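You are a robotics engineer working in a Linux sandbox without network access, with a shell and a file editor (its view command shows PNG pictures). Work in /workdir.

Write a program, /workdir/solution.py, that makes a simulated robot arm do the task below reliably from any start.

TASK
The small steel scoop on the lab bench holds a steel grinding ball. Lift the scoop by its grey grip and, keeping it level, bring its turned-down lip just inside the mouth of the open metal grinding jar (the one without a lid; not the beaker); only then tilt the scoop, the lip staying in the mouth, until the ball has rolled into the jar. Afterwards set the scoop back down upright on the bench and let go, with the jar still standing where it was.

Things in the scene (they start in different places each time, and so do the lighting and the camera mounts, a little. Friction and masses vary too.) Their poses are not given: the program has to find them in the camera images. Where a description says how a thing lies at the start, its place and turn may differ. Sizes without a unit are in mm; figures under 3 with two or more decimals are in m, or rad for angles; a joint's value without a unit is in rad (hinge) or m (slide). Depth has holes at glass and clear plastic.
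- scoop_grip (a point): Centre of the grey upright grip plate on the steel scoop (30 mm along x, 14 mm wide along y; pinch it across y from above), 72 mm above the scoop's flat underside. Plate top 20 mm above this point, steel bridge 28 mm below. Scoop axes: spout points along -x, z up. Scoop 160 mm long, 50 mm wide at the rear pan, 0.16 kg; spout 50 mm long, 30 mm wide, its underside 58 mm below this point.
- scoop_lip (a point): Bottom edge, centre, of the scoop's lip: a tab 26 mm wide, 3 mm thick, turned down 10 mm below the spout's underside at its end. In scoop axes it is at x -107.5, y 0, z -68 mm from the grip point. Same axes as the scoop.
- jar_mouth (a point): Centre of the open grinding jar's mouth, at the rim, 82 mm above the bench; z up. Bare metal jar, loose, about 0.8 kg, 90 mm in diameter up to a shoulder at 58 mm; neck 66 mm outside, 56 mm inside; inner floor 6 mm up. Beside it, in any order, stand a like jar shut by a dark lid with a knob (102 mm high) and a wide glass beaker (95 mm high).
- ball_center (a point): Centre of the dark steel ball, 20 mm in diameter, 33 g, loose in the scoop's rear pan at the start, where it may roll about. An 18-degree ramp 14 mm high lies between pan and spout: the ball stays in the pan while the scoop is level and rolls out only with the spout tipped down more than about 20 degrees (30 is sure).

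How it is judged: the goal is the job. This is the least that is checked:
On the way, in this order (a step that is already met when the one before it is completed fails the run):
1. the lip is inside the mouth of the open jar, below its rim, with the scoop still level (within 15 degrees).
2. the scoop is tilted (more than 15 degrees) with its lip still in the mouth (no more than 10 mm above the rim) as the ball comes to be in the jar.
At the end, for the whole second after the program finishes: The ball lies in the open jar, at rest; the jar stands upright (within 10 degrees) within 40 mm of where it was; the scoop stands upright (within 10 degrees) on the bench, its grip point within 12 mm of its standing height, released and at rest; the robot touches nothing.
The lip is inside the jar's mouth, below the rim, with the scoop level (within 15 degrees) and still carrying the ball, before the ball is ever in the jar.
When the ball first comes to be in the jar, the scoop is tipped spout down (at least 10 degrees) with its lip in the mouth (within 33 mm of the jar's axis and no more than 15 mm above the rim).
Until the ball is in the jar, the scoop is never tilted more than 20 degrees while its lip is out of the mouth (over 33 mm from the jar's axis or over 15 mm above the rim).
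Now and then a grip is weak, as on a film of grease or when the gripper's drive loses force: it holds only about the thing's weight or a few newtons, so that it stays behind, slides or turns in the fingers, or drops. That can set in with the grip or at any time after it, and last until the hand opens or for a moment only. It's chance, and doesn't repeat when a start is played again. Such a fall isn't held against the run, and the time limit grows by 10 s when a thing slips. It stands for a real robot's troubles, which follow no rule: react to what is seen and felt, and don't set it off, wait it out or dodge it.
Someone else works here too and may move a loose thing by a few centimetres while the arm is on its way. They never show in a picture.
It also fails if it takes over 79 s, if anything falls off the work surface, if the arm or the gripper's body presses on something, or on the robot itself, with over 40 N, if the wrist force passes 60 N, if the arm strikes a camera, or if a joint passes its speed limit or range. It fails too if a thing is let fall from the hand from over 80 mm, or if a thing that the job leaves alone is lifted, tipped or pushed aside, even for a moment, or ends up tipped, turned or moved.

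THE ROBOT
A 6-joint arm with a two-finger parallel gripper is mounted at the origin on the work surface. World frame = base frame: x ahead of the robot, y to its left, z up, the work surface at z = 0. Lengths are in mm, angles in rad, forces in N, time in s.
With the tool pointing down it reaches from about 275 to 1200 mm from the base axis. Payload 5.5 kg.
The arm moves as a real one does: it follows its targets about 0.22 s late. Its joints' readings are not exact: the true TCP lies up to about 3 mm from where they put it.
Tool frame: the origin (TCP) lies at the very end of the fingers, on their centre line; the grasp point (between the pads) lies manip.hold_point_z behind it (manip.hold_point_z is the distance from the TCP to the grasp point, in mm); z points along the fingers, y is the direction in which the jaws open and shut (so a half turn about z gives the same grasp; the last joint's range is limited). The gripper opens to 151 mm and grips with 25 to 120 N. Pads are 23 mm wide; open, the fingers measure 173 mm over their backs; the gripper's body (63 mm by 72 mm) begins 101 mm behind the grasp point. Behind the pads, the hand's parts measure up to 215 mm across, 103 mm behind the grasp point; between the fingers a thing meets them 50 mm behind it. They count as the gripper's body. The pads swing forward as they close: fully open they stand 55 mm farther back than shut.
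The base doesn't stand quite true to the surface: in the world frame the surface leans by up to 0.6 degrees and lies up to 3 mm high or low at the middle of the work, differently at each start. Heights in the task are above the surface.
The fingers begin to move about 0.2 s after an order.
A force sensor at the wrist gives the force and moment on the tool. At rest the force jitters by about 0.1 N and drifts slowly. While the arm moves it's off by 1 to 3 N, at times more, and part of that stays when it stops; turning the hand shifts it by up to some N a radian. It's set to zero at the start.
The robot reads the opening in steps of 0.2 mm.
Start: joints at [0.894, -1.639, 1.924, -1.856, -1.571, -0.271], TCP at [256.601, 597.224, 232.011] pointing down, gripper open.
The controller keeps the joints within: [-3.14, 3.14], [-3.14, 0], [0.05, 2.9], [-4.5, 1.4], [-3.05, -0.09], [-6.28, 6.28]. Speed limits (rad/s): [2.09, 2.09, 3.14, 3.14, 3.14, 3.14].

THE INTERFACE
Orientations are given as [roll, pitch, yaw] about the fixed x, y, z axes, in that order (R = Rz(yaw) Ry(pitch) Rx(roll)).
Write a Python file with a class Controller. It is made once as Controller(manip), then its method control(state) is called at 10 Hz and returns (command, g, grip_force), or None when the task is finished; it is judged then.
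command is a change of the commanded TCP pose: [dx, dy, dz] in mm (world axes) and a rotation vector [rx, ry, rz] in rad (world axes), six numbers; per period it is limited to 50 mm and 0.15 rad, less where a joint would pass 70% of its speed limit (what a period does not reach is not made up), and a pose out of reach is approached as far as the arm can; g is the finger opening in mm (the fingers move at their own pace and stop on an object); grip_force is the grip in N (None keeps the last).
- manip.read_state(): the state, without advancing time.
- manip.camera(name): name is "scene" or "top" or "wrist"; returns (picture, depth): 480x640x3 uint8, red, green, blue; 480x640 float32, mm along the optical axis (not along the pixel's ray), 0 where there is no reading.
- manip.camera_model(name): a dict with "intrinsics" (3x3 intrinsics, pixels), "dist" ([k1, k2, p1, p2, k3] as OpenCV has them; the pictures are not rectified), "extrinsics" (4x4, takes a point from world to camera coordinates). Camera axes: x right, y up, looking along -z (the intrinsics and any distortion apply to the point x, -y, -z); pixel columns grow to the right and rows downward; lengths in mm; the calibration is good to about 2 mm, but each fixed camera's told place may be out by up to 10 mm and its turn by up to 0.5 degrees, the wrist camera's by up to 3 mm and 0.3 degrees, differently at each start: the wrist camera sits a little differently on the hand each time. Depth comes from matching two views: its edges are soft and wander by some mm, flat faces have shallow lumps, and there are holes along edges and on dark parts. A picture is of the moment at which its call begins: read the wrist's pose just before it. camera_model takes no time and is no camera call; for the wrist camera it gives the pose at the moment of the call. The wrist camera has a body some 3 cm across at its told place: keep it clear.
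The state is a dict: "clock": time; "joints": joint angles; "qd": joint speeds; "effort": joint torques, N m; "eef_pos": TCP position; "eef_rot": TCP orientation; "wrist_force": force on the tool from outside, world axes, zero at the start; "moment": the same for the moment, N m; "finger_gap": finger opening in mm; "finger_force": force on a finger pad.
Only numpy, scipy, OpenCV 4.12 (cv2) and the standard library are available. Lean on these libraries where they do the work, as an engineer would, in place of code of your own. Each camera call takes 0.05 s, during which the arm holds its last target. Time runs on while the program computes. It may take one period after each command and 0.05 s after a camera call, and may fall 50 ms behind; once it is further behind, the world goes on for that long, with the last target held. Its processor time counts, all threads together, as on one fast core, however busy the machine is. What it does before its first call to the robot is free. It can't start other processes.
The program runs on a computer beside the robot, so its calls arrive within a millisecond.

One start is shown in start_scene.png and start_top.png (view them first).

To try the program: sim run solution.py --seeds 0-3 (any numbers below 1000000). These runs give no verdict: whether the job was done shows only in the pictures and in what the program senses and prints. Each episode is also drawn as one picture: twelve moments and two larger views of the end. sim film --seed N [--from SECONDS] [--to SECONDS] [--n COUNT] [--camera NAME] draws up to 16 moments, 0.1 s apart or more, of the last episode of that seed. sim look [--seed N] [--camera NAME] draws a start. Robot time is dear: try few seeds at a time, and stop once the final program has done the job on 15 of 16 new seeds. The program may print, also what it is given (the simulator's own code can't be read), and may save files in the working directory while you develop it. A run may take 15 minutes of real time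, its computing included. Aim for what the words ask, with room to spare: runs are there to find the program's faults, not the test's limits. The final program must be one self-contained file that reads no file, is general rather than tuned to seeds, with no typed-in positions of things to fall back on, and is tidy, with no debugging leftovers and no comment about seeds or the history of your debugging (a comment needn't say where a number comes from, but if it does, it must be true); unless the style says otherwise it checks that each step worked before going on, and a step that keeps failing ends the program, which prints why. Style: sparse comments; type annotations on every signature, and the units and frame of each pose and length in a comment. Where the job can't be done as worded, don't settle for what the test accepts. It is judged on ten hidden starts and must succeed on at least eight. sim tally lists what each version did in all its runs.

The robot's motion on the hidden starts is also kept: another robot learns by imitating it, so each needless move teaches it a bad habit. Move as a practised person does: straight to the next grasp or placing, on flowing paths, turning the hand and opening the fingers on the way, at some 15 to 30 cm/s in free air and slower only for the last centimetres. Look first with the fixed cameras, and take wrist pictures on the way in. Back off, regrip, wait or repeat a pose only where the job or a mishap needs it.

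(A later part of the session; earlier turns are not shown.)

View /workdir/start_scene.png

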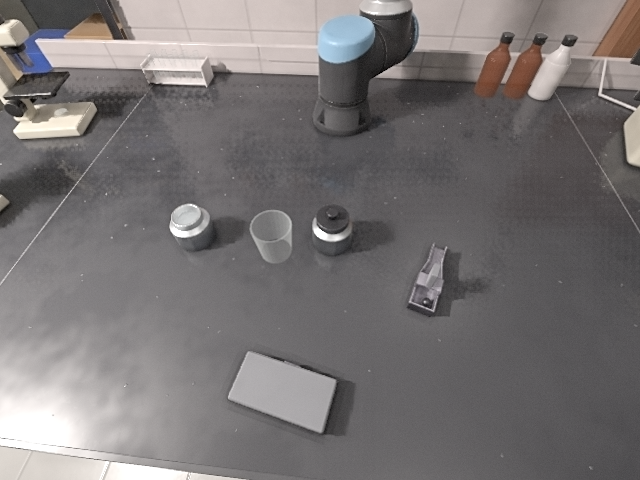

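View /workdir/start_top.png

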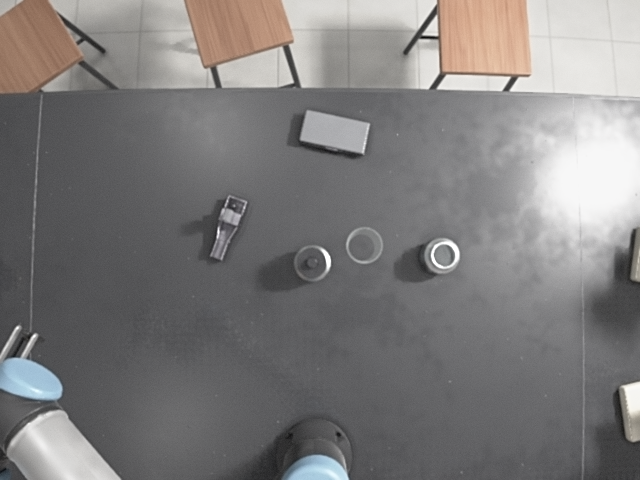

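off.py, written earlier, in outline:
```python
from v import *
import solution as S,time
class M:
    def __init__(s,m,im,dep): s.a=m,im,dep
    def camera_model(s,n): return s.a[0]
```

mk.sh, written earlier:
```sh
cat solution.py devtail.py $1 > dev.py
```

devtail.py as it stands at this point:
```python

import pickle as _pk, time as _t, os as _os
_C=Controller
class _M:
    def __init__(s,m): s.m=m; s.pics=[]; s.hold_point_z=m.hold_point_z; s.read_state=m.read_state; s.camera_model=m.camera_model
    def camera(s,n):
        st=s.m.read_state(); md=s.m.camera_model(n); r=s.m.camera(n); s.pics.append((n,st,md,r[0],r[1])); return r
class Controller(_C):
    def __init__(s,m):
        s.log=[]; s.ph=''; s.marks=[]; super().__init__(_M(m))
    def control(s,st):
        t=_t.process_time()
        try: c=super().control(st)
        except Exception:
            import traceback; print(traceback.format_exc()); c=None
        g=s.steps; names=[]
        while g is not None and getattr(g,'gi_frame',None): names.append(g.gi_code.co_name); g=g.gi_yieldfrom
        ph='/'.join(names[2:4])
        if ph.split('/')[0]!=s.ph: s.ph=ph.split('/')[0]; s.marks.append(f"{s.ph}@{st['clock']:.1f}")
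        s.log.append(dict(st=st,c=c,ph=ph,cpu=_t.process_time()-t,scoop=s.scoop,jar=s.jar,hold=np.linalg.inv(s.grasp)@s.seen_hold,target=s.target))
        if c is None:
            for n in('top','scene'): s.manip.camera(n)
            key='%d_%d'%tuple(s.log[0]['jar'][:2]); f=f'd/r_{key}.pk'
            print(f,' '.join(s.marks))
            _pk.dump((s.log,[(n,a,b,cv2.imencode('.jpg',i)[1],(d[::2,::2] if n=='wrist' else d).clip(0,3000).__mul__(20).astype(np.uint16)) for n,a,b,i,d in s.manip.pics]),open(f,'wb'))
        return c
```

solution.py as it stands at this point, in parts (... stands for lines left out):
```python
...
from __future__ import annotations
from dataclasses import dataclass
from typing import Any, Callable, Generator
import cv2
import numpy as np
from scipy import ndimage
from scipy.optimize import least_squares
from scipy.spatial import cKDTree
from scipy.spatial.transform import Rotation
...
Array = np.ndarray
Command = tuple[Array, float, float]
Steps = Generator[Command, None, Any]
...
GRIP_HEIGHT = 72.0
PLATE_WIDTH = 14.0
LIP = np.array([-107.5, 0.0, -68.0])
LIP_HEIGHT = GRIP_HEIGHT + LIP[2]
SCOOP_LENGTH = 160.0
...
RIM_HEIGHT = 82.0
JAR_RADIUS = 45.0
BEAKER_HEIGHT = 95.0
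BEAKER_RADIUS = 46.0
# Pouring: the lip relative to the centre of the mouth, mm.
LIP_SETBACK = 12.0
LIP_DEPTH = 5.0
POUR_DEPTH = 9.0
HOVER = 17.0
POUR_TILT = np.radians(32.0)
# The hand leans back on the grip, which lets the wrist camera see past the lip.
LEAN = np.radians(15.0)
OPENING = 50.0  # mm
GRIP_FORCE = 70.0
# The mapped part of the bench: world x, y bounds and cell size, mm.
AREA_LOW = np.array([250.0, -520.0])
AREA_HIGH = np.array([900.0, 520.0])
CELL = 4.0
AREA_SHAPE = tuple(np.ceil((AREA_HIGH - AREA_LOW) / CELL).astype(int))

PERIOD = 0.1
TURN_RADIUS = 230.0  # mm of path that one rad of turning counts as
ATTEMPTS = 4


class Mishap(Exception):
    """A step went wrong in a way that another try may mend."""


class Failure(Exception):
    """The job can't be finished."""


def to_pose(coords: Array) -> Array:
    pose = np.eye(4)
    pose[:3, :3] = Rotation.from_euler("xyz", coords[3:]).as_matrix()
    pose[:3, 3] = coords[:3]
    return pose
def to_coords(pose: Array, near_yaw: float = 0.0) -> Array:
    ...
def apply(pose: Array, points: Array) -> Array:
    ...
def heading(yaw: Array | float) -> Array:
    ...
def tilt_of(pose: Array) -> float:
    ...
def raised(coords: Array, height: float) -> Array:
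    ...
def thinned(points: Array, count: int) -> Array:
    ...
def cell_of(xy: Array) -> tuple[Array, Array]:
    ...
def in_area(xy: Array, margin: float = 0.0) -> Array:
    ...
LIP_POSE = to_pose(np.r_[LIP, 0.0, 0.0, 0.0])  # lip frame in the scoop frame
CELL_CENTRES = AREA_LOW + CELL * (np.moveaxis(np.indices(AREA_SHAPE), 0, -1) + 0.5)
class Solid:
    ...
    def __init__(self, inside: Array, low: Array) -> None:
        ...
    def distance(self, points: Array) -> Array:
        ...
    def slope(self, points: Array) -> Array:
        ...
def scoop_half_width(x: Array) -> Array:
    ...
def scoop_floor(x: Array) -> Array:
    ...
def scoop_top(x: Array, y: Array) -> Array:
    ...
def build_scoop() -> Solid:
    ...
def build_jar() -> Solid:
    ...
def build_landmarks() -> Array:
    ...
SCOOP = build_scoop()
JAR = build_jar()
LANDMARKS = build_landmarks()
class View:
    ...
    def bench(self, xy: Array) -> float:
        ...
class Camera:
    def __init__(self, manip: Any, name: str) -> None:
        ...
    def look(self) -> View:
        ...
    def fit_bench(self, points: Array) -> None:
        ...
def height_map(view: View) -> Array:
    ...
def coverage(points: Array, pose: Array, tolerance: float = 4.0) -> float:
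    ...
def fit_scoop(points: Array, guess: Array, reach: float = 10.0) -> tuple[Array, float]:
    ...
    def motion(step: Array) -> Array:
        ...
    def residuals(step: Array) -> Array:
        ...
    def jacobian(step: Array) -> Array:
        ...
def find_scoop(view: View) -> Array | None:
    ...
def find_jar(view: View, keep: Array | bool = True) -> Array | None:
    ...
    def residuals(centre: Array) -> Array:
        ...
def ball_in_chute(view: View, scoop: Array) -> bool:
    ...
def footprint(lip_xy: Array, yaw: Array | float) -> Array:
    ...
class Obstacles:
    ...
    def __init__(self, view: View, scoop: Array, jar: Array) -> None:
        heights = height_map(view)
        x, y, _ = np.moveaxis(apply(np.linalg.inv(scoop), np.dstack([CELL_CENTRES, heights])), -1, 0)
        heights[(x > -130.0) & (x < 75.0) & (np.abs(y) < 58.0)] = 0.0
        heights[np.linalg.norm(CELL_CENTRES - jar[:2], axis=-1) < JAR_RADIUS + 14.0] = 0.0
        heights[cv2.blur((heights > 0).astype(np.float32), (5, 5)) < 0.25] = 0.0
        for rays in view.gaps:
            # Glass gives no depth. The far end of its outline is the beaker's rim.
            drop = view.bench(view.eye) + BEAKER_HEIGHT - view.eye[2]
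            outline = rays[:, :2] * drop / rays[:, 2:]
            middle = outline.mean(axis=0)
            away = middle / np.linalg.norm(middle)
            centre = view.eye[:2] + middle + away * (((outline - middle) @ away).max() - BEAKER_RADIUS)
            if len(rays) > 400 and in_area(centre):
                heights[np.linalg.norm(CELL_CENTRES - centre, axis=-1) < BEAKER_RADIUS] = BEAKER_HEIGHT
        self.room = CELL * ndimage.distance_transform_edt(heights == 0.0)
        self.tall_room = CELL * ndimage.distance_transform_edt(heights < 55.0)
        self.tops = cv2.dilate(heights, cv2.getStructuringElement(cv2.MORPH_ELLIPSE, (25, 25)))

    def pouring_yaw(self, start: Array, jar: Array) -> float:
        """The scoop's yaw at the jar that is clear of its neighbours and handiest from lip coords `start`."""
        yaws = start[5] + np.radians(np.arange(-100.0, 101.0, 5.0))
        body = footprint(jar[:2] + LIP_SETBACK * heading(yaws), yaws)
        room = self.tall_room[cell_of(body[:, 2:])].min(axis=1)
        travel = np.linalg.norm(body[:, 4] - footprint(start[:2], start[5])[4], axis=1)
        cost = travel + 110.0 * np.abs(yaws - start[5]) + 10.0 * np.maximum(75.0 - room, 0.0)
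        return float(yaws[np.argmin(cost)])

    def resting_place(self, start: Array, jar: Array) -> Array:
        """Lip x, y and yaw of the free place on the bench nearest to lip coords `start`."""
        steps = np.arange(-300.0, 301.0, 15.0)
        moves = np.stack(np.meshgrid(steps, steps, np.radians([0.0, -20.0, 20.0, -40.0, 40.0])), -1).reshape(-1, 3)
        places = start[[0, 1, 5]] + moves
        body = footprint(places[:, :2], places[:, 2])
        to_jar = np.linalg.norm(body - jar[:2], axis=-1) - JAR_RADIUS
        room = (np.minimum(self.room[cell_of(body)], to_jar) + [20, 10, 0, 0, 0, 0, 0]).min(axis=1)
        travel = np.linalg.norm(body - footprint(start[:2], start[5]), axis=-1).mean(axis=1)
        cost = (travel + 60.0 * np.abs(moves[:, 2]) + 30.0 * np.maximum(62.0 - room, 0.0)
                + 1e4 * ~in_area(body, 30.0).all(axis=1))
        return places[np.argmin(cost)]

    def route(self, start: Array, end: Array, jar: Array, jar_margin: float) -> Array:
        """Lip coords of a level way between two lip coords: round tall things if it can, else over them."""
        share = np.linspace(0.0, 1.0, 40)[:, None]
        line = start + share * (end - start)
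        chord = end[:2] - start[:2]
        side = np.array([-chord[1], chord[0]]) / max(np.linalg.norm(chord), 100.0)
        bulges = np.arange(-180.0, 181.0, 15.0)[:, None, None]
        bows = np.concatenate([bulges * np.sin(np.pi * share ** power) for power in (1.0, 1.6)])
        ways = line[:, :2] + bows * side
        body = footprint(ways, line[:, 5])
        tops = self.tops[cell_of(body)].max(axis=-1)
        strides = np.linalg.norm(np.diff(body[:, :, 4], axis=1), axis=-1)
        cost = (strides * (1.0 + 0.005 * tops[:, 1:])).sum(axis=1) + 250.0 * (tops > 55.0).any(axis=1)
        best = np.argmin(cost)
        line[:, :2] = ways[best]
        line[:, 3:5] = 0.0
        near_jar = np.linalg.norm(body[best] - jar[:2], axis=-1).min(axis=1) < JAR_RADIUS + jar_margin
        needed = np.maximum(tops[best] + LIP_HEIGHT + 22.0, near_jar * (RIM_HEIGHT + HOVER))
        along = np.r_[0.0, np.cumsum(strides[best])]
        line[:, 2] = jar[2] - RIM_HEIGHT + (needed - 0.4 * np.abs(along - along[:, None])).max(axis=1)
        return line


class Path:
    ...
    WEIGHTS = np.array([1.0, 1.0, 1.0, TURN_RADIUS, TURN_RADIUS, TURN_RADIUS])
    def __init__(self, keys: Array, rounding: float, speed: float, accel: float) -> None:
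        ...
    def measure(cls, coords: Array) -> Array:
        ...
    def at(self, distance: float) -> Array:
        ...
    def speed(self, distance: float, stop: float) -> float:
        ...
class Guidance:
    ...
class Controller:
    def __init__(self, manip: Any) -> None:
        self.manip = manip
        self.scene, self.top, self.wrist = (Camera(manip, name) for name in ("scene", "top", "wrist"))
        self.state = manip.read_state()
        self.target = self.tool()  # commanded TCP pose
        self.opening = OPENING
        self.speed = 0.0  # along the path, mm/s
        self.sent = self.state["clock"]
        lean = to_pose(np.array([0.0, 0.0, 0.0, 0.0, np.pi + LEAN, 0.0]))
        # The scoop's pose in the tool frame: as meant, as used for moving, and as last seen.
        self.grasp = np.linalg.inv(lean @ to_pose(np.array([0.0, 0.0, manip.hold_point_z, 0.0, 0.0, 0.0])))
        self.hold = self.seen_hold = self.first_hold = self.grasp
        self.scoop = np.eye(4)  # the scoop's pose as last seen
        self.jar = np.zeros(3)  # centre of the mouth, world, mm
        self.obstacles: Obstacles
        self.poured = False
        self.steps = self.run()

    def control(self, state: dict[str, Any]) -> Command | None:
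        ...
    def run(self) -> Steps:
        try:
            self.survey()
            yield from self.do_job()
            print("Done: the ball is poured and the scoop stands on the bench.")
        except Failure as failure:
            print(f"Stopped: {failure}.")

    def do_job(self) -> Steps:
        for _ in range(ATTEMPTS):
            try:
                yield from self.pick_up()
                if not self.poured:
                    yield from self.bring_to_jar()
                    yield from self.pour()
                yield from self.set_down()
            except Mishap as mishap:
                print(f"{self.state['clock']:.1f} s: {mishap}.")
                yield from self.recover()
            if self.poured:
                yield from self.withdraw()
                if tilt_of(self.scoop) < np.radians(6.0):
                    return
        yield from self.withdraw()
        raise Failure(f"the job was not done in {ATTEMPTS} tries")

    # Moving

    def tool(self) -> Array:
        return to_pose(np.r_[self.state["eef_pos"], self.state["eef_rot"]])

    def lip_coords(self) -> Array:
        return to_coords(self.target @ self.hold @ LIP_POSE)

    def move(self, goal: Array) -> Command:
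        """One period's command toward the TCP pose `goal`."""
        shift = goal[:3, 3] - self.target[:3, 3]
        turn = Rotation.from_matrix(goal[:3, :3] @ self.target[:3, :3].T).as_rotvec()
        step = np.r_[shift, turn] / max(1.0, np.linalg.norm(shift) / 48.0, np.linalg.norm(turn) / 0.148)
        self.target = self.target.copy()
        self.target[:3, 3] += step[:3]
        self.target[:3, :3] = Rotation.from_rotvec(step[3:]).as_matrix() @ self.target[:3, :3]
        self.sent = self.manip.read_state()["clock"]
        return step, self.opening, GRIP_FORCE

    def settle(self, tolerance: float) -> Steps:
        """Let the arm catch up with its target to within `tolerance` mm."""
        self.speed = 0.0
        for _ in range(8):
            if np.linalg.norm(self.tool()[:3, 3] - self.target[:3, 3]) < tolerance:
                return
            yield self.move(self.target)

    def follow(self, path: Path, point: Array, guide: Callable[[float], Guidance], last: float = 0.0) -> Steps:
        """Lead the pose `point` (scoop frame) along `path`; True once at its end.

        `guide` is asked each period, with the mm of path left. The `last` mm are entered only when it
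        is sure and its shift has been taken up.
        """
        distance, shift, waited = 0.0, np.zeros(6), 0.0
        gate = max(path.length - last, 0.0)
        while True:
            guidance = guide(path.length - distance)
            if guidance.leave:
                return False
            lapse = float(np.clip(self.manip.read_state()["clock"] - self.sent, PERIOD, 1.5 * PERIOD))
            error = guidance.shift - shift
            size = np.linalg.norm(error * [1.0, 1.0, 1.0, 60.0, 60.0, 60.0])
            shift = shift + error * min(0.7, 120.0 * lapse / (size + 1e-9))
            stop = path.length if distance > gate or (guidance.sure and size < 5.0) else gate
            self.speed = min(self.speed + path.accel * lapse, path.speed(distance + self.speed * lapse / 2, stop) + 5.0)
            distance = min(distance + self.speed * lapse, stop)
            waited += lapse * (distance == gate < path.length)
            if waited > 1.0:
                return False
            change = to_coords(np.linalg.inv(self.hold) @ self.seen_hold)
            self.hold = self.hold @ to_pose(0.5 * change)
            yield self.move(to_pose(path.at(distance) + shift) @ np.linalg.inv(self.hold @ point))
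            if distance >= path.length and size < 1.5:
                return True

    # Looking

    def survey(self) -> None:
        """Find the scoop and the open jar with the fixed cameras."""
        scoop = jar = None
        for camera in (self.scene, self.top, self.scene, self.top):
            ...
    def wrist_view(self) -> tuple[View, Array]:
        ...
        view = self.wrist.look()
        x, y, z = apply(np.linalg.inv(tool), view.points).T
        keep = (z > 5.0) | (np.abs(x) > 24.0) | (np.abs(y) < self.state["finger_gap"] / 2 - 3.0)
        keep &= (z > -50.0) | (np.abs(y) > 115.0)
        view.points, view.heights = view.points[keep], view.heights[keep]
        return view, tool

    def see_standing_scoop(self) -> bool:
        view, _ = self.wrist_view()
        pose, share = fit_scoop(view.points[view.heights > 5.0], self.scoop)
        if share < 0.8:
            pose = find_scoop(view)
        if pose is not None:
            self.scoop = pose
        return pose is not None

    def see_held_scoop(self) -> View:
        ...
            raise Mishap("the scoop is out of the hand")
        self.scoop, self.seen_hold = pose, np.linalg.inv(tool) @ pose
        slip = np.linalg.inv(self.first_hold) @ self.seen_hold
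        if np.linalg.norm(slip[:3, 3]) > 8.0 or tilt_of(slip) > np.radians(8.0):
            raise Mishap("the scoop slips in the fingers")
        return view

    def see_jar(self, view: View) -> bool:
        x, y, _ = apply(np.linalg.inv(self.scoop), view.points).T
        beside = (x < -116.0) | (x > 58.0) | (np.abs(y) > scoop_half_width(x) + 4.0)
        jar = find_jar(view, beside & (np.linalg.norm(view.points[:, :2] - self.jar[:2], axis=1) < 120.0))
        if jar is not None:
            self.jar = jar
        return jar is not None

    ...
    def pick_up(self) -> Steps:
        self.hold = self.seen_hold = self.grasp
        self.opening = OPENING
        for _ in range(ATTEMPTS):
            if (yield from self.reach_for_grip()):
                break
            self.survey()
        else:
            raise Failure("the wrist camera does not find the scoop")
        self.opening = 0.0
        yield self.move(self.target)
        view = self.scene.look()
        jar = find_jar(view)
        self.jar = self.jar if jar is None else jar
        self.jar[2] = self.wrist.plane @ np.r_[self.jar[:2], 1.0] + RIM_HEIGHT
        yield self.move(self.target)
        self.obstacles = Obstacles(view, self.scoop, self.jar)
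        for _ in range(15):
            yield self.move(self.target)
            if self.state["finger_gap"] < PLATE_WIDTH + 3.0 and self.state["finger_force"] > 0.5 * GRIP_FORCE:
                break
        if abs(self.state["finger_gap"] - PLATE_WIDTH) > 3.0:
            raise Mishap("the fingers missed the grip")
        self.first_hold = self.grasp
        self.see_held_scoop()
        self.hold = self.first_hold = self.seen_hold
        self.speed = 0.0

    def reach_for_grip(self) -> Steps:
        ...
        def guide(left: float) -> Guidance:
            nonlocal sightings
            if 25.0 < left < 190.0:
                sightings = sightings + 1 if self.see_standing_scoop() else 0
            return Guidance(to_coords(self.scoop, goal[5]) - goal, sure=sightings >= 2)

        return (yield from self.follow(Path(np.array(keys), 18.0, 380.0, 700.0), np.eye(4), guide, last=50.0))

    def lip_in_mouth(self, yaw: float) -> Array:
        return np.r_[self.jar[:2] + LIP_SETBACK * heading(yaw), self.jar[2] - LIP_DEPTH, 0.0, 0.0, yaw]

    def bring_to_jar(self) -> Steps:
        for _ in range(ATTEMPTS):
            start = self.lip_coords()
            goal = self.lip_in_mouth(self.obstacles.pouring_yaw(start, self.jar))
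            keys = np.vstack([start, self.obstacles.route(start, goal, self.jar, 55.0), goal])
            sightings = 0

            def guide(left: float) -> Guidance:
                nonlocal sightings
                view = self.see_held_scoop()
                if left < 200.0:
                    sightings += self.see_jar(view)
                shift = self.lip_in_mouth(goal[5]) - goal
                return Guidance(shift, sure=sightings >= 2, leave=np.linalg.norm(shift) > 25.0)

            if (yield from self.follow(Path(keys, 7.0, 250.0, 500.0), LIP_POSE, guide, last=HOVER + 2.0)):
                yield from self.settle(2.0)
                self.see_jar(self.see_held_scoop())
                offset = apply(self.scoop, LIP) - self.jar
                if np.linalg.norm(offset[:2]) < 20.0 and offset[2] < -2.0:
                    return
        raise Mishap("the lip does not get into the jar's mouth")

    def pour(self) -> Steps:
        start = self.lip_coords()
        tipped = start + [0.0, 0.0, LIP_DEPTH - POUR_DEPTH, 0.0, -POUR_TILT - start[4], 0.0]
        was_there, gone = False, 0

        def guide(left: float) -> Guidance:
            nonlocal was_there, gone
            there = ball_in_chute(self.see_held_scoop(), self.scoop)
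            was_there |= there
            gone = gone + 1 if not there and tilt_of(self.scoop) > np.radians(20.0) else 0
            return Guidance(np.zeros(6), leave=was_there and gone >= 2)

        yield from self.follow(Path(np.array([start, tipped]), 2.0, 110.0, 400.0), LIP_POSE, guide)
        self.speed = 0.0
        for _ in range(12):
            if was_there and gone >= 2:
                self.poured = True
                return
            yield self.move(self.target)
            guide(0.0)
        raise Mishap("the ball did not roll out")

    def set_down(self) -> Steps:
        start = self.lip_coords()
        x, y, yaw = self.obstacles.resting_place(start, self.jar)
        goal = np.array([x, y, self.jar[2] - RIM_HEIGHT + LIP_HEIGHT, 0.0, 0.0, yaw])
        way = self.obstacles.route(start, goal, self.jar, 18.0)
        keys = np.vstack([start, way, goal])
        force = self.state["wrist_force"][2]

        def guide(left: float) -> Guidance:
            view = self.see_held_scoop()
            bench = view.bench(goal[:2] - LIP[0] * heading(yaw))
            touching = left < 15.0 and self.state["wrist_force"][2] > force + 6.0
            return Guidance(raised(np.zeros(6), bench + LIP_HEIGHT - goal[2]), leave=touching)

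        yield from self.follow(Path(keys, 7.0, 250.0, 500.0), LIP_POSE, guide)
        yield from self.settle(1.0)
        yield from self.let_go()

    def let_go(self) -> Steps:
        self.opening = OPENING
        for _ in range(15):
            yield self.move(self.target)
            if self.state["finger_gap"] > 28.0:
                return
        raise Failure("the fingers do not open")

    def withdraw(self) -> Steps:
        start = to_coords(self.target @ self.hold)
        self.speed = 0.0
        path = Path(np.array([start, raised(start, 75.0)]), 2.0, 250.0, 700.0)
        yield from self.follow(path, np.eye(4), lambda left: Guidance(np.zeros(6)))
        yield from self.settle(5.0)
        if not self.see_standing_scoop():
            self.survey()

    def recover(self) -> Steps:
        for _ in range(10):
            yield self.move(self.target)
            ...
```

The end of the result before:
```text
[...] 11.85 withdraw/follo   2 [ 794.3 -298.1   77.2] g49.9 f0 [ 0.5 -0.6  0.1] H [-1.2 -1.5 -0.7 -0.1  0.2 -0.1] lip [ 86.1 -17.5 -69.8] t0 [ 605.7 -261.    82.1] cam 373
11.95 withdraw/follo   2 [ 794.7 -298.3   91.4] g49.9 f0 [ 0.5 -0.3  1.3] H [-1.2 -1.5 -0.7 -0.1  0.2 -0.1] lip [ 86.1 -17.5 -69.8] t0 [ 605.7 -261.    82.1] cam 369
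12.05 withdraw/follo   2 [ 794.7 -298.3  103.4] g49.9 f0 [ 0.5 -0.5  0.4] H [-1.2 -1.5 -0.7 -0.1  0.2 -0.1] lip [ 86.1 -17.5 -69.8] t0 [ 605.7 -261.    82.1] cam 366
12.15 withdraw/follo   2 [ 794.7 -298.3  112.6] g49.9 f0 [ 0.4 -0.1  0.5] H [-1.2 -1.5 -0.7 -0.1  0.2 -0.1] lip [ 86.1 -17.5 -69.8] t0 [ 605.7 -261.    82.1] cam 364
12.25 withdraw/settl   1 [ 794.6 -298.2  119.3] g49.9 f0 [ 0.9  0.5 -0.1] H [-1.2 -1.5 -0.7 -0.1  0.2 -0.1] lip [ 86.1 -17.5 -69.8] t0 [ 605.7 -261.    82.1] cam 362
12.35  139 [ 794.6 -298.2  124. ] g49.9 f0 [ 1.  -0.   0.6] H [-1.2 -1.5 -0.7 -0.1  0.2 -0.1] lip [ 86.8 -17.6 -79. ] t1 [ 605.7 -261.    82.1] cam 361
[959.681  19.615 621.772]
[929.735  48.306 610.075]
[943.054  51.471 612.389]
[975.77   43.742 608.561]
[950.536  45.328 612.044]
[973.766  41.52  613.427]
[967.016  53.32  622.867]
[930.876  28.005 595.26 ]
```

```bash
cd /workdir; cat > rp.py <<'E'
from off import *
import sys
log,pics=pickle.load(open(sys.argv[1],'rb'));t0,t1=map(float,sys.argv[2:4]);o=[];H=None
np.set_printoptions(precision=1)
for n,st,m,im,dep in pics:
    if n!='wrist' or not t0<=st['clock']<=t1: continue
    im=cv2.imdecode(im,1)[...,::-1].copy();dep=cv2.resize(dep.astype(np.float32)/20,None,fx=2,fy=2,interpolation=0)
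    v=S.Camera(M(m,im,dep),n).look();T=S.to_pose(np.r_[st['eef_pos'],st['eef_rot']])
    if H is None: l=min(log,key=lambda l:abs(l['st']['clock']-st['clock']));H=l['scoop']
    else: H=T@np.linalg.inv(T0)@H
    T0=T;H,sh=S.fit_scoop(v.points[v.heights>5],H)
    c=S.to_coords(H);c[3:]*=57.3;print('%.2f'%st['clock'],c,c[:3]-st['eef_pos'],'%.2f'%sh,S.ball_in_chute(v,H))
    cv2.putText(im,'%.2f'%st['clock'],(165,20),0,.7,(0,255,255),2);o.append(im[:360,160:480])
o=o[::(len(o)+17)//18];o+=[o[0]*0]*(-len(o)%6);cv2.imwrite('o.png',np.vstack([np.hstack(o[i:i+6]) for i in range(0,len(o),6)]))
E
python3 rp.py d/r_596_-243.pk 3.5 7;python3 rp.py d/r_599_-260.pk 6.2 8.9
```

View /workdir/o.png

```text
3.60 [491.6 302.   72.1   0.7  -0.1  -1.8] [ 3.8 -1.4 17.6] 0.92 False
3.75 [492.2 301.   77.6   0.6  -0.1  -1.9] [ 4.  -1.3 17.7] 0.92 False
3.90 [498.6 294.4  83.7  -0.1  -0.2  -2.2] [ 4.2 -1.  17.7] 0.92 False
4.05 [512.2 278.4  86.2   0.1  -0.2  -2.1] [ 4.2 -1.1 17.7] 0.92 False
4.20 [532.7 254.1  87.   -0.2  -0.3  -2.5] [ 4.3 -1.1 17.7] 0.92 False
4.35 [555.4 225.5  87.    0.4  -1.3  -2.1] [ 4.1 -1.2 17.5] 0.92 False
4.50 [578.1 195.5  86.4   0.4  -3.7  -1.7] [ 4.1 -0.9 16.6] 0.92 False
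4.65 [599.1 165.6  88.3   0.4  -6.9  -1.7] [ 4.4 -0.9 15.5] 0.89 True
4.80 [619.4 135.5  97.2   0.1  -6.9  -1.7] [ 5.6 -0.8 14.9] 0.89 True
4.95 [636.7 105.1 109.5  -0.1  -5.4  -2. ] [ 5.9 -0.9 14.5] 0.89 True
5.10 [645.1  90.4 114.4   0.2  -7.9  -1.9] [ 7.1 -1.  13.4] 0.86 False
5.25 [647.7  85.8 115.6   0.4  -8.8  -2. ] [ 7.8 -1.1 12.7] 0.86 False
5.40 [648.5  84.6 116.2   0.4  -8.9  -2. ] [ 8.2 -1.1 12.7] 0.86 False
5.55 [648.5  84.5 116.3   0.1  -8.8  -2.1] [ 8.  -0.9 12.7] 0.86 False
5.70 [648.5  84.4 116.4   0.4  -8.8  -2. ] [ 8.  -0.9 12.7] 0.86 False
5.85 [648.5  84.3 116.4   0.2  -8.8  -2. ] [ 8.  -1.  12.7] 0.86 False
6.00 [648.5  84.3 116.5   0.6  -8.9  -1.8] [ 8.  -1.  12.8] 0.86 False
6.15 [648.7  84.1 116.5   0.5  -8.8  -2.1] [ 8.2 -1.2 12.8] 0.86 False
6.30 [648.6  84.2 116.4   0.5  -8.8  -2.1] [ 8.1 -1.1 12.7] 0.86 False
6.25 [ 721.6 -266.5  166.2   -0.1   -0.3  -11.8] [ 2.8 -2.2 17.1] 0.92 False
6.40 [ 721.8 -278.7  160.3   -0.1   -0.2  -12.2] [ 2.9 -2.3 17.1] 0.92 False
6.75 [ 722.  -284.7  147.3   -0.    -0.2  -11.8] [ 2.9 -2.1 17.1] 0.92 False
6.80 [ 721.9 -285.   146.5    0.    -0.1  -12.1] [ 2.8 -2.3 17. ] 0.92 False
6.95 [ 721.9 -285.2  145.7    0.1   -0.3  -12. ] [ 2.7 -2.3 17.1] 0.92 False
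7.10 [ 720.6 -284.9  147.4   -0.    -1.5  -12.4] [ 2.5 -2.1 17.1] 0.92 False
7.25 [ 716.7 -284.2  152.5    0.    -4.6  -12.3] [ 1.5 -2.  17.3] 0.89 False
7.40 [ 710.7 -283.3  158.9    0.2   -8.6  -12. ] [-0.2 -1.7 17.4] 0.92 True
7.55 [ 704.7 -281.9  165.2    0.4  -12.8  -11.6] [-1.2 -1.2 17.4] 0.89 True
7.70 [ 697.2 -280.7  171.     0.2  -17.1  -12.1] [-3.1 -1.  17.3] 0.92 True
7.85 [ 690.  -280.   176.3    0.5  -21.4  -12.6] [-4.3 -0.9 17. ] 0.92 True
8.00 [ 682.5 -278.7  181.2    0.6  -25.7  -13.1] [-5.5 -0.4 16.7] 0.86 True
8.15 [ 678.1 -277.5  184.7    0.7  -28.4  -12.9] [-5.2 -0.6 16.8] 0.83 True
8.30 [ 673.8 -276.3  186.3    0.6  -30.6  -12.5] [-6.4 -0.3 16.3] 0.92 False
8.55 [ 671.6 -275.4  187.4    0.3  -31.6  -12.5] [-6.4 -0.4 16.2] 0.89 False
8.60 [ 671.3 -275.   187.6   -0.1  -31.8  -12.5] [-6.5 -0.3 16.3] 0.92 False
8.75 [ 671.1 -274.7  187.5   -0.3  -31.7  -12.1] [-6.5 -0.3 16.2] 0.89 False
8.90 [ 674.  -275.5  186.7    0.1  -30.4  -12.6] [-6.1 -0.6 16.4] 0.92 False
```

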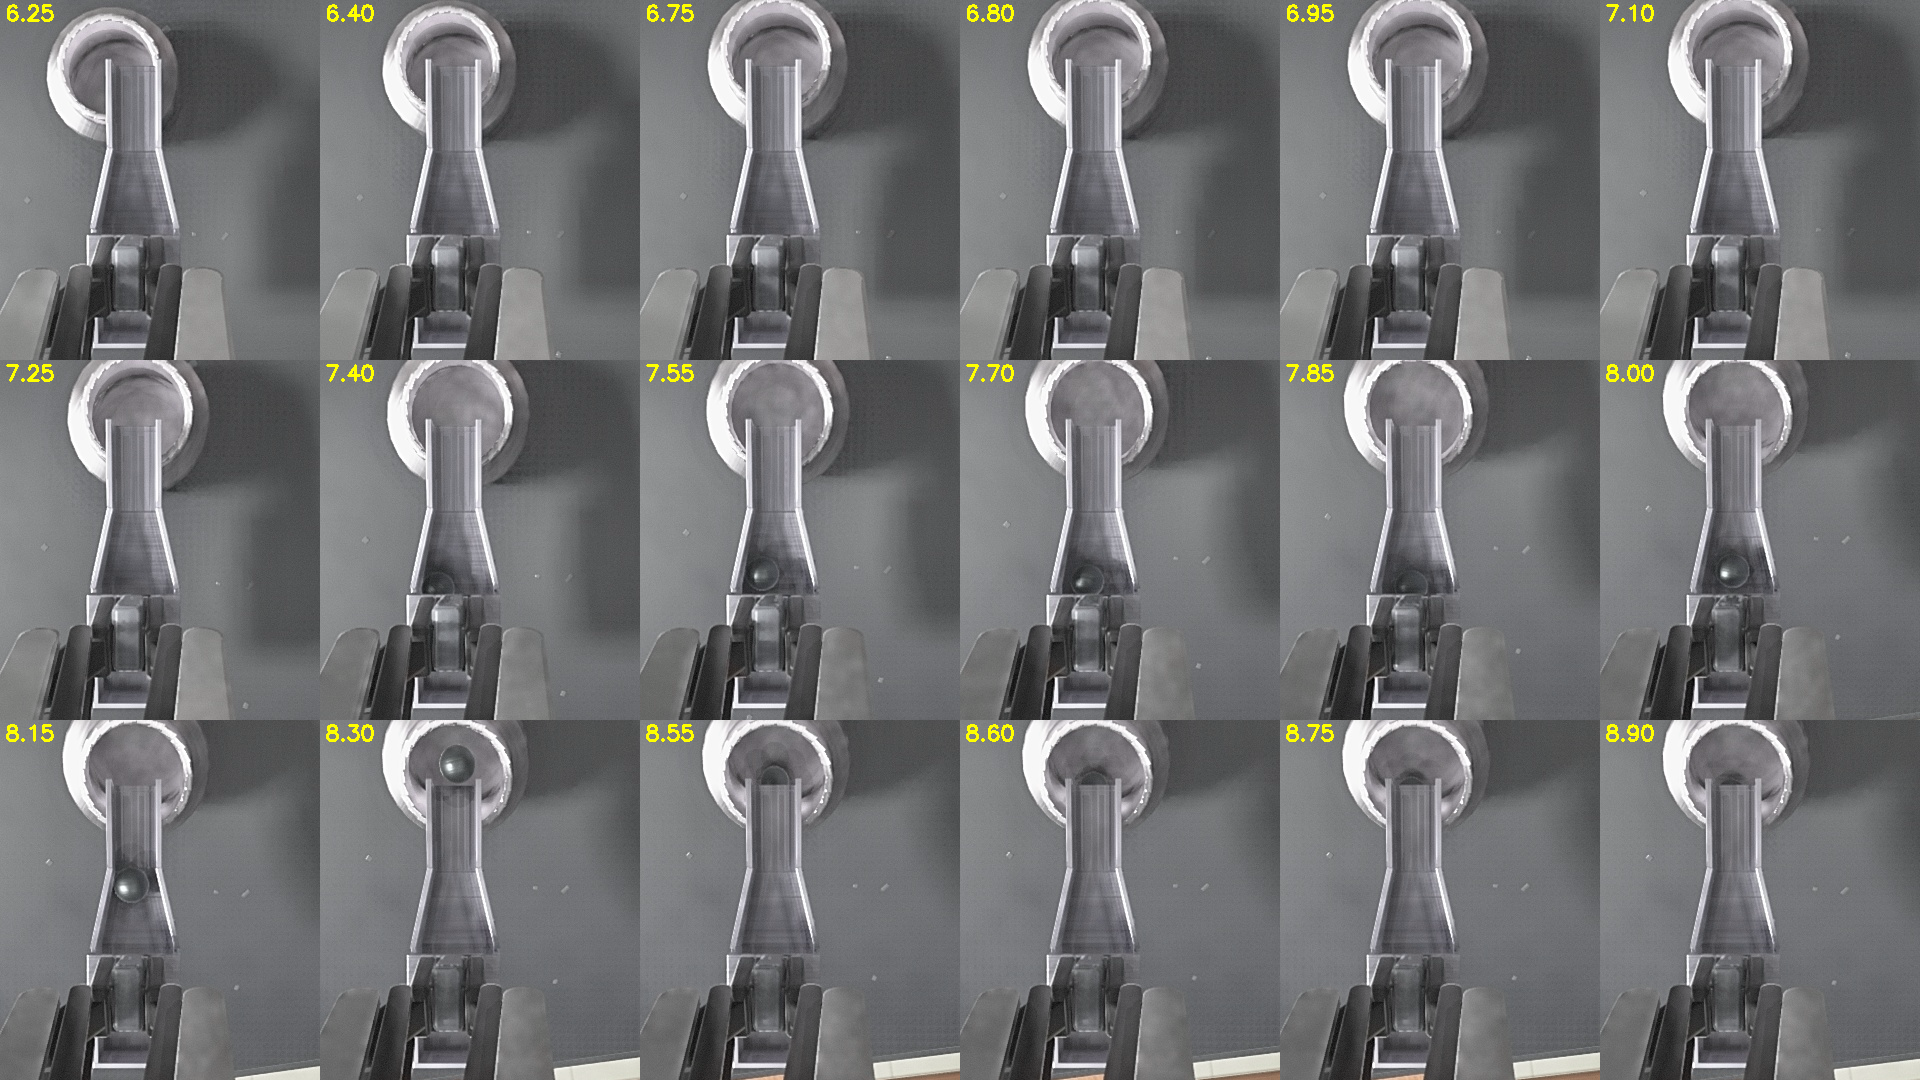

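```bash
cd /workdir; cat > ed.py <<'E'
s=open('solution.py').read()
def rep(a,b):
    global s
    assert s.count(a)==1,a
    s=s.replace(a,b)
def between(a,b,new):
    global s
    i=s.index(a); j=s.index(b,i) if b else len(s)
    s=s[:i]+new+s[j:]
def save(): open('solution.py','w').write(s)
E
python3 - <<'E'
from ed import *
rep('''# The hand leans back on the grip, which lets the wrist camera see past the lip.
LEAN = np.radians(15.0)
''','')
rep("GRIP_FORCE = 70.0\n","GRIP_FORCE = 70.0\nCAMERA_CLEARANCE = 175.0  # mm, horizontally from the grip to the scene camera, which hangs at wrist height\n")
rep('''cv2.MORPH_ELLIPSE, (25, 25)))
''','''cv2.MORPH_ELLIPSE, (25, 25)))
        self.eye = view.eye

    def camera_cost(self, lip_xy: Array, yaw: Array) -> Array:
        gap = np.linalg.norm(lip_xy - LIP[0] * heading(yaw) - self.eye[:2], axis=-1)
        return 40.0 * np.maximum(CAMERA_CLEARANCE - gap, 0.0)
''')
rep("return float(yaws[np.argmin(cost)])","return float(yaws[np.argmin(cost + self.camera_cost(body[:, 0], yaws))])")
rep("return places[np.argmin(cost)]","return places[np.argmin(cost + self.camera_cost(places[:, :2], places[:, 2]))]")
rep("best = np.argmin(cost)\n","best = np.argmin(cost + self.camera_cost(ways, line[:, 5]).max(axis=1))\n")
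rep("line[:, 2] = jar[2] - RIM_HEIGHT + (needed - 0.4 * np.abs(along - along[:, None])).max(axis=1)\n",
"envelope = (needed - 0.4 * np.abs(along - along[:, None])).max(axis=1)\n        line[:, 2] = np.maximum(line[:, 2], jar[2] - RIM_HEIGHT + envelope)\n")
rep("tops[best] + LIP_HEIGHT + 22.0","tops[best] + LIP_HEIGHT + 25.0")
between("        lean = to_pose","        self.scoop = np.eye",'''        # The scoop's pose in the tool frame: as meant, as used for moving, as first and as last seen.
        self.grasp = to_pose(np.array([0.0, 0.0, -manip.hold_point_z, 0.0, np.pi, 0.0]))
        self.hold = self.first_hold = self.seen_hold = self.grasp
''')
rep('''class Mishap(Exception):
    """A step went wrong in a way that another try may mend."""
''','''class Mishap(Exception):
    """A step went wrong in a way that another try may mend."""


class Dropped(Mishap):
    """The scoop is not between the fingers."""
''')
between("    def do_job","    # Moving",'''    def do_job(self) -> Steps:
        for _ in range(ATTEMPTS):
            try:
                yield from self.pick_up()
                yield from self.carry_and_pour()
                yield from self.set_down()
            except Dropped as mishap:
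                self.report(mishap)
                yield from self.settle(2.0)
            yield from self.let_go()
            if self.empty:
                yield from self.withdraw()
            if not self.see_loose_scoop():
                yield from self.withdraw()
                self.find_loose_scoop()
            if self.empty and self.scoop_stands():
                if not self.poured:
                    raise Failure("the scoop is empty, but the ball was not seen to roll into the jar")
                return
        yield from self.withdraw()
        raise Failure(f"the job was not done in {ATTEMPTS} tries")

    def carry_and_pour(self) -> Steps:
        """After a mishap the scoop is still in hand, to be set down and gripped afresh."""
        try:
            if not self.empty:
                yield from self.bring_to_jar()
                yield from self.pour()
        except Dropped:
            raise
        except Mishap as mishap:
            self.report(mishap)

    def report(self, mishap: Mishap) -> None:
        print(f"{self.state['clock']:.1f} s: {mishap}.")

''')
rep("        self.poured = False\n","        self.empty = self.poured = False\n")
rep('''            change = to_coords(np.linalg.inv(self.hold) @ self.seen_hold)
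            self.hold = self.hold @ to_pose(0.5 * change)
''','''            # The hand makes up for where the point is seen to be, but does not chase a swinging scoop.
            offset = (self.seen_hold @ point - self.hold @ point)[:3, 3]
            self.hold = to_pose(np.r_[0.4 * offset, 0.0, 0.0, 0.0]) @ self.hold
''')
between("    def see_standing_scoop","    def see_jar",'''    def see_loose_scoop(self) -> bool:
        view, _ = self.wrist_view()
        pose, share = fit_scoop(view.points[view.heights > 5.0], self.scoop)
        if share < 0.8:
            pose = find_scoop(view)
        if pose is not None:
            self.scoop = pose
        return pose is not None

    def find_loose_scoop(self) -> None:
        if self.see_loose_scoop():
            return
        for camera in (self.scene, self.top):
            pose = find_scoop(camera.look())
            if pose is not None:
                self.scoop = pose
                return
        raise Failure("the scoop is not to be seen standing anywhere")

    def scoop_stands(self) -> bool:
        height = self.scoop[2, 3] - self.wrist.plane @ np.r_[self.scoop[:2, 3], 1.0]
        return tilt_of(self.scoop) < np.radians(6.0) and abs(height - GRIP_HEIGHT) < 8.0

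    def see_held_scoop(self) -> View:
        """Measure how the scoop sits in the hand."""
        view, tool = self.wrist_view()
        points = view.points[view.heights > 5.0]
        pose, share = fit_scoop(points, tool @ self.seen_hold)
        if share < 0.75:
            pose, share = fit_scoop(points, fit_scoop(points, pose, reach=25.0)[0])
        if share > 0.5:
            self.scoop, self.seen_hold = pose, np.linalg.inv(tool) @ pose
        if self.state["finger_gap"] < PLATE_WIDTH - 6.0 or share < 0.3:
            raise Dropped("the scoop is out of the hand")
        return view

    def check_hold(self) -> None:
        slip = to_coords(np.linalg.inv(self.first_hold) @ self.seen_hold)
        if np.hypot(slip[0], slip[2]) > 5.0 or abs(slip[4]) > np.radians(4.0):
            raise Mishap("the scoop slips in the fingers")

    def grip_is_firm(self) -> bool:
        return self.state["finger_force"] > 0.8 * GRIP_FORCE

''')
rep('''            self.survey()
        else:''','''            self.find_loose_scoop()
        else:''')
between("        for _ in range(15):\n            yield self.move(self.target)\n            if self.state[\"finger_gap\"] < PLATE","    def lip_in_mouth",'''        for _ in range(8):
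            yield self.move(self.target)
            if self.grip_is_firm():
                break
        if abs(self.state["finger_gap"] - PLATE_WIDTH) > 5.0:
            raise Dropped("the fingers missed the grip")
        self.see_held_scoop()
        self.first_hold = self.seen_hold
        self.speed = 0.0

    def reach_for_grip(self) -> Steps:
        start = to_coords(self.target @ self.grasp)
        goal = to_coords(self.scoop, start[5])
        if tilt_of(self.scoop) < np.radians(3.0):
            goal[3:5] = 0.0
        seen = to_coords(self.scoop, start[5])
        above = goal + np.r_[85.0 * self.scoop[:3, 2], 0.0, 0.0, 0.0]
        beside = apply(np.linalg.inv(self.scoop), start[:3])
        if np.linalg.norm(goal[:2] - start[:2]) > 200.0:
            # The turn is nearly over by the time the wrist camera has to look.
            keys = [start, above + (start - above) * [0.2, 0.2, 0.45, 0.1, 0.1, 0.08], above, goal]
        elif abs(beside[0]) < 40.0 and abs(beside[1]) < 10.0 and abs(goal[5] - start[5]) < 0.3:
            keys = [start, goal]
        else:
            clear = goal + np.r_[55.0 * self.scoop[:3, 2], 0.0, 0.0, 0.0]
            keys = [start, raised(start, max(clear[2] - start[2], 0.0)), clear, goal]
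        sightings = 0

        def guide(left: float) -> Guidance:
            nonlocal sightings
            if left < 190.0 and (left > 25.0 or sightings < 2):
                sightings = sightings + 1 if self.see_loose_scoop() else 0
            shift = (to_coords(self.scoop, seen[5]) - seen) * [1.0, 1.0, 1.0, 0.0, 0.0, 1.0]
            return Guidance(shift, sure=sightings >= 2)

        path = Path(np.array(keys), 14.0, 380.0, 700.0)
        return (yield from self.follow(path, np.eye(4), guide, last=50.0))

''')
between("    def bring_to_jar","    def let_go",'''    def bring_to_jar(self) -> Steps:
        if not self.grip_is_firm():
            raise Mishap("the grip is weak")
        for _ in range(ATTEMPTS):
            start = self.lip_coords()
            goal = self.lip_in_mouth(self.obstacles.pouring_yaw(start, self.jar))
            keys = np.vstack([start, self.obstacles.route(start, goal, self.jar, 55.0), goal])
            sightings = weak = 0

            def guide(left: float) -> Guidance:
                nonlocal sightings, weak
                view = self.see_held_scoop()
                self.check_hold()
                weak = 0 if self.grip_is_firm() else weak + 1
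                if weak >= 2:
                    raise Mishap("the grip is weak")
                if left < 220.0:
                    sightings += self.see_jar(view)
                shift = self.lip_in_mouth(goal[5]) - goal
                return Guidance(shift, sure=sightings >= 2, leave=np.linalg.norm(shift) > 25.0)

            if (yield from self.follow(Path(keys, 7.0, 250.0, 500.0), LIP_POSE, guide, last=HOVER + 2.0)):
                yield from self.settle(2.0)
                self.see_jar(self.see_held_scoop())
                offset = apply(self.scoop, LIP) - self.jar
                if np.linalg.norm(offset[:2]) < 20.0 and offset[2] < -2.0:
                    return
            elif not sightings:
                # The wrist camera sees little past the lip, so a jar out of its sight is farther on.
                self.jar[:2] -= 30.0 * heading(goal[5])
        raise Mishap("the lip does not get into the jar's mouth")

    def pour(self) -> Steps:
        start = self.lip_coords()
        tipped = start + [0.0, 0.0, LIP_DEPTH - POUR_DEPTH, 0.0, -POUR_TILT - start[4], 0.0]
        was_there, gone = False, 0

        def guide(left: float) -> Guidance:
            nonlocal was_there, gone
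            there = ball_in_chute(self.see_held_scoop(), self.scoop)
            was_there |= there
            gone = gone + 1 if not there and tilt_of(self.scoop) > np.radians(24.0) else 0
            self.empty, self.poured = gone > 0, gone > 0 and was_there
            self.check_hold()
            return Guidance(np.zeros(6))

        yield from self.follow(Path(np.array([start, tipped]), 2.0, 110.0, 400.0), LIP_POSE, guide)
        self.speed = 0.0
        for _ in range(12):
            guide(0.0)
            if gone >= 2:
                return
            yield self.move(self.target)
        raise Mishap("the ball does not roll out")

    def set_down(self) -> Steps:
        start = self.lip_coords()
        x, y, yaw = self.obstacles.resting_place(start, self.jar)
        goal = np.array([x, y, self.jar[2] - RIM_HEIGHT + LIP_HEIGHT, 0.0, 0.0, yaw])
        keys = np.array([start, goal])
        if np.linalg.norm((goal - start)[[0, 1, 5]] * [1.0, 1.0, 100.0]) > 1.0:
            keys = np.vstack([start, self.obstacles.route(start, goal, self.jar, 20.0), goal])
        force = self.state["wrist_force"][2]

        def guide(left: float) -> Guidance:
            view = self.see_held_scoop()
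            height = view.bench(goal[:2] - LIP[0] * heading(yaw)) + LIP_HEIGHT - goal[2]
            # A scoop that hangs askew is carried by its lower end and set down by its grip.
            droop = (self.seen_hold[:3, 3] - self.hold[:3, 3])[2]
            height += droop if left < 20.0 else max(droop, 0.0)
            touching = left < 25.0 and self.state["wrist_force"][2] > force + 8.0
            return Guidance(raised(np.zeros(6), height), leave=touching)

        self.speed = 0.0
        yield from self.follow(Path(keys, 7.0, 250.0, 500.0), LIP_POSE, guide)
        yield from self.settle(1.5)

''')
rep('''        start = to_coords(self.target @ self.hold)
        self.speed = 0.0
''','''        self.hold = self.seen_hold = self.grasp
        start = to_coords(self.target @ self.hold)
        self.speed = 0.0
''')
between("        if not self.see_standing_scoop():\n            self.survey()",None,"")
rep("raised(start, 75.0)","raised(start, 65.0)")
save()
E
sed -i "s/ph='\/'.join(names\[2:4\])/names=[n for n in names if n!='carry_and_pour']; ph='\/'.join(names[2:4])/; s/print(f,' '.join(s.marks))/print(f,' '.join(s.marks)); P=[l for l in s.log if l['ph'].startswith('pour')]; G=[l for l in s.log if l['ph']=='pick_up']; np.set_printoptions(precision=1,suppress=True); print('scoop moved',(G[0]['scoop']-s.log[0]['scoop'])[:2,3],'jar moved',s.jar[:2]-s.log[0]['jar'][:2],'lip',[apply(l['scoop'],LIP)-l['jar'] for l in P[:1]+P[-1:]],'cam %.0f'%min(np.linalg.norm(l['st']['eef_pos']-399*l['target'][:3,2]-s.obstacles.eye) for l in s.log),'minF',min([round(l['st']['finger_force']) for l in s.log if l['ph'][:4] in('brin','pour','set_')]+[99]))/" devtail.py; sh mk.sh; rm d/r_*; sim run dev.py --seeds 6-13 | grep -v drawn
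```

```text
seed 6: ran (14.75 s, 0.05 s of it while the program computed)
  peaks (forces smoothed over 0.04 s; joint_speed as a share of its limit): {'wrist_N': 9.7, 'joint_speed': 0.55}
  printed:
    Done: the ball is poured and the scoop stands on the bench.
    d/r_527_-308.pk pick_up@0.0 bring_to_jar@3.6 pour@7.7 set_down@9.5 let_go@11.9 withdraw@12.3 @13.2
    scoop moved [0.8 3.1] jar moved [-3.6  0.4] lip [array([10.8,  4.5, -4.2]), array([10.3,  4.3, -9.2])] cam 249 minF 69
seed 7: ran (14.2 s)
  peaks (forces smoothed over 0.04 s; joint_speed as a share of its limit): {'wrist_N': 9.56, 'joint_speed': 0.51}
  printed:
    Done: the ball is poured and the scoop stands on the bench.
    d/r_410_-78.pk pick_up@0.0 bring_to_jar@3.4 pour@6.7 set_down@8.3 let_go@11.4 withdraw@11.8 @12.8
    scoop moved [ 6.3 -7.6] jar moved [ 9.4 -4.7] lip [array([10.9,  5.1, -4.3]), array([ 9.9,  5. , -9.2])] cam 341 minF 70
seed 8: ran (13.05 s, 0.05 s of it while the program computed)
  peaks (forces smoothed over 0.04 s; joint_speed as a share of its limit): {'wrist_N': 11.65, 'joint_speed': 0.56}
  printed:
    Done: the ball is poured and the scoop stands on the bench.
    d/r_473_-49.pk pick_up@0.0 bring_to_jar@3.5 pour@6.0 set_down@7.7 let_go@10.2 withdraw@10.7 @11.6
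    scoop moved [-5.6  0.3] jar moved [-4.2  5.2] lip [array([11.7,  0.1, -4.2]), array([11.4,  0.2, -8.9])] cam 344 minF 70
seed 9: ran (14.05 s)
  peaks (forces smoothed over 0.04 s; joint_speed as a share of its limit): {'wrist_N': 10.72, 'joint_speed': 0.55}
  printed:
    Done: the ball is poured and the scoop stands on the bench.
    d/r_538_-250.pk pick_up@0.0 bring_to_jar@3.6 pour@7.1 set_down@8.8 let_go@11.3 withdraw@11.7 @12.6
    scoop moved [ 8.8 -3.6] jar moved [ 6.9 -0.9] lip [array([11. ,  4.2, -4.3]), array([10. ,  4.4, -9.3])] cam 241 minF 70
seed 10: ran (14.86 s, 0.06 s of it while the program computed)
  peaks (forces smoothed over 0.04 s; joint_speed as a share of its limit): {'wrist_N': 10.07, 'joint_speed': 0.54}
  printed:
    Done: the ball is poured and the scoop stands on the bench.
    d/r_439_-232.pk pick_up@0.0 bring_to_jar@3.4 pour@7.3 set_down@9.2 let_go@12.1 withdraw@12.4 @13.3
    scoop moved [ 0.9 -8. ] jar moved [ 5.1 -9.6] lip [array([10.4,  7.2, -4. ]), array([ 9.4,  6.1, -9.1])] cam 277 minF 70
seed 11: ran (13.5 s)
  peaks (forces smoothed over 0.04 s; joint_speed as a share of its limit): {'wrist_N': 9.63, 'joint_speed': 0.48}
  printed:
    Done: the ball is poured and the scoop stands on the bench.
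    d/r_601_-176.pk pick_up@0.0 bring_to_jar@3.5 pour@6.5 set_down@8.2 let_go@10.8 withdraw@11.2 @12.1
    scoop moved [8.7 6.5] jar moved [8.4 6.8] lip [array([ 8.6, -7.1, -4.2]), array([ 8.3, -7.5, -9.4])] cam 304 minF 70
seed 12: ran (15.5 s)
  peaks (forces smoothed over 0.04 s; joint_speed as a share of its limit): {'wrist_N': 18.08, 'joint_speed': 0.55}
  printed:
    Done: the ball is poured and the scoop stands on the bench.
    d/r_572_-371.pk pick_up@0.0 bring_to_jar@3.4 pour@8.0 set_down@9.7 let_go@12.8 withdraw@13.2 @14.1
    scoop moved [ 0.2 -0.6] jar moved [ 0.6 -1.6] lip [array([10. ,  5.4, -3.9]), array([ 9.7,  4.7, -9.3])] cam 270 minF 70
seed 13: ran (14.25 s)
  peaks (forces smoothed over 0.04 s; joint_speed as a share of its limit): {'wrist_N': 7.63, 'joint_speed': 0.52}
  printed:
    Done: the ball is poured and the scoop stands on the bench.
    d/r_539_-280.pk pick_up@0.0 bring_to_jar@3.4 pour@7.3 set_down@9.0 let_go@11.5 withdraw@11.9 @12.8
    scoop moved [5.7 0.3] jar moved [ 7.9 -1.8] lip [array([11.1,  3.1, -4.3]), array([10.8,  2.9, -9.3])] cam 291 minF 70
8 run
```

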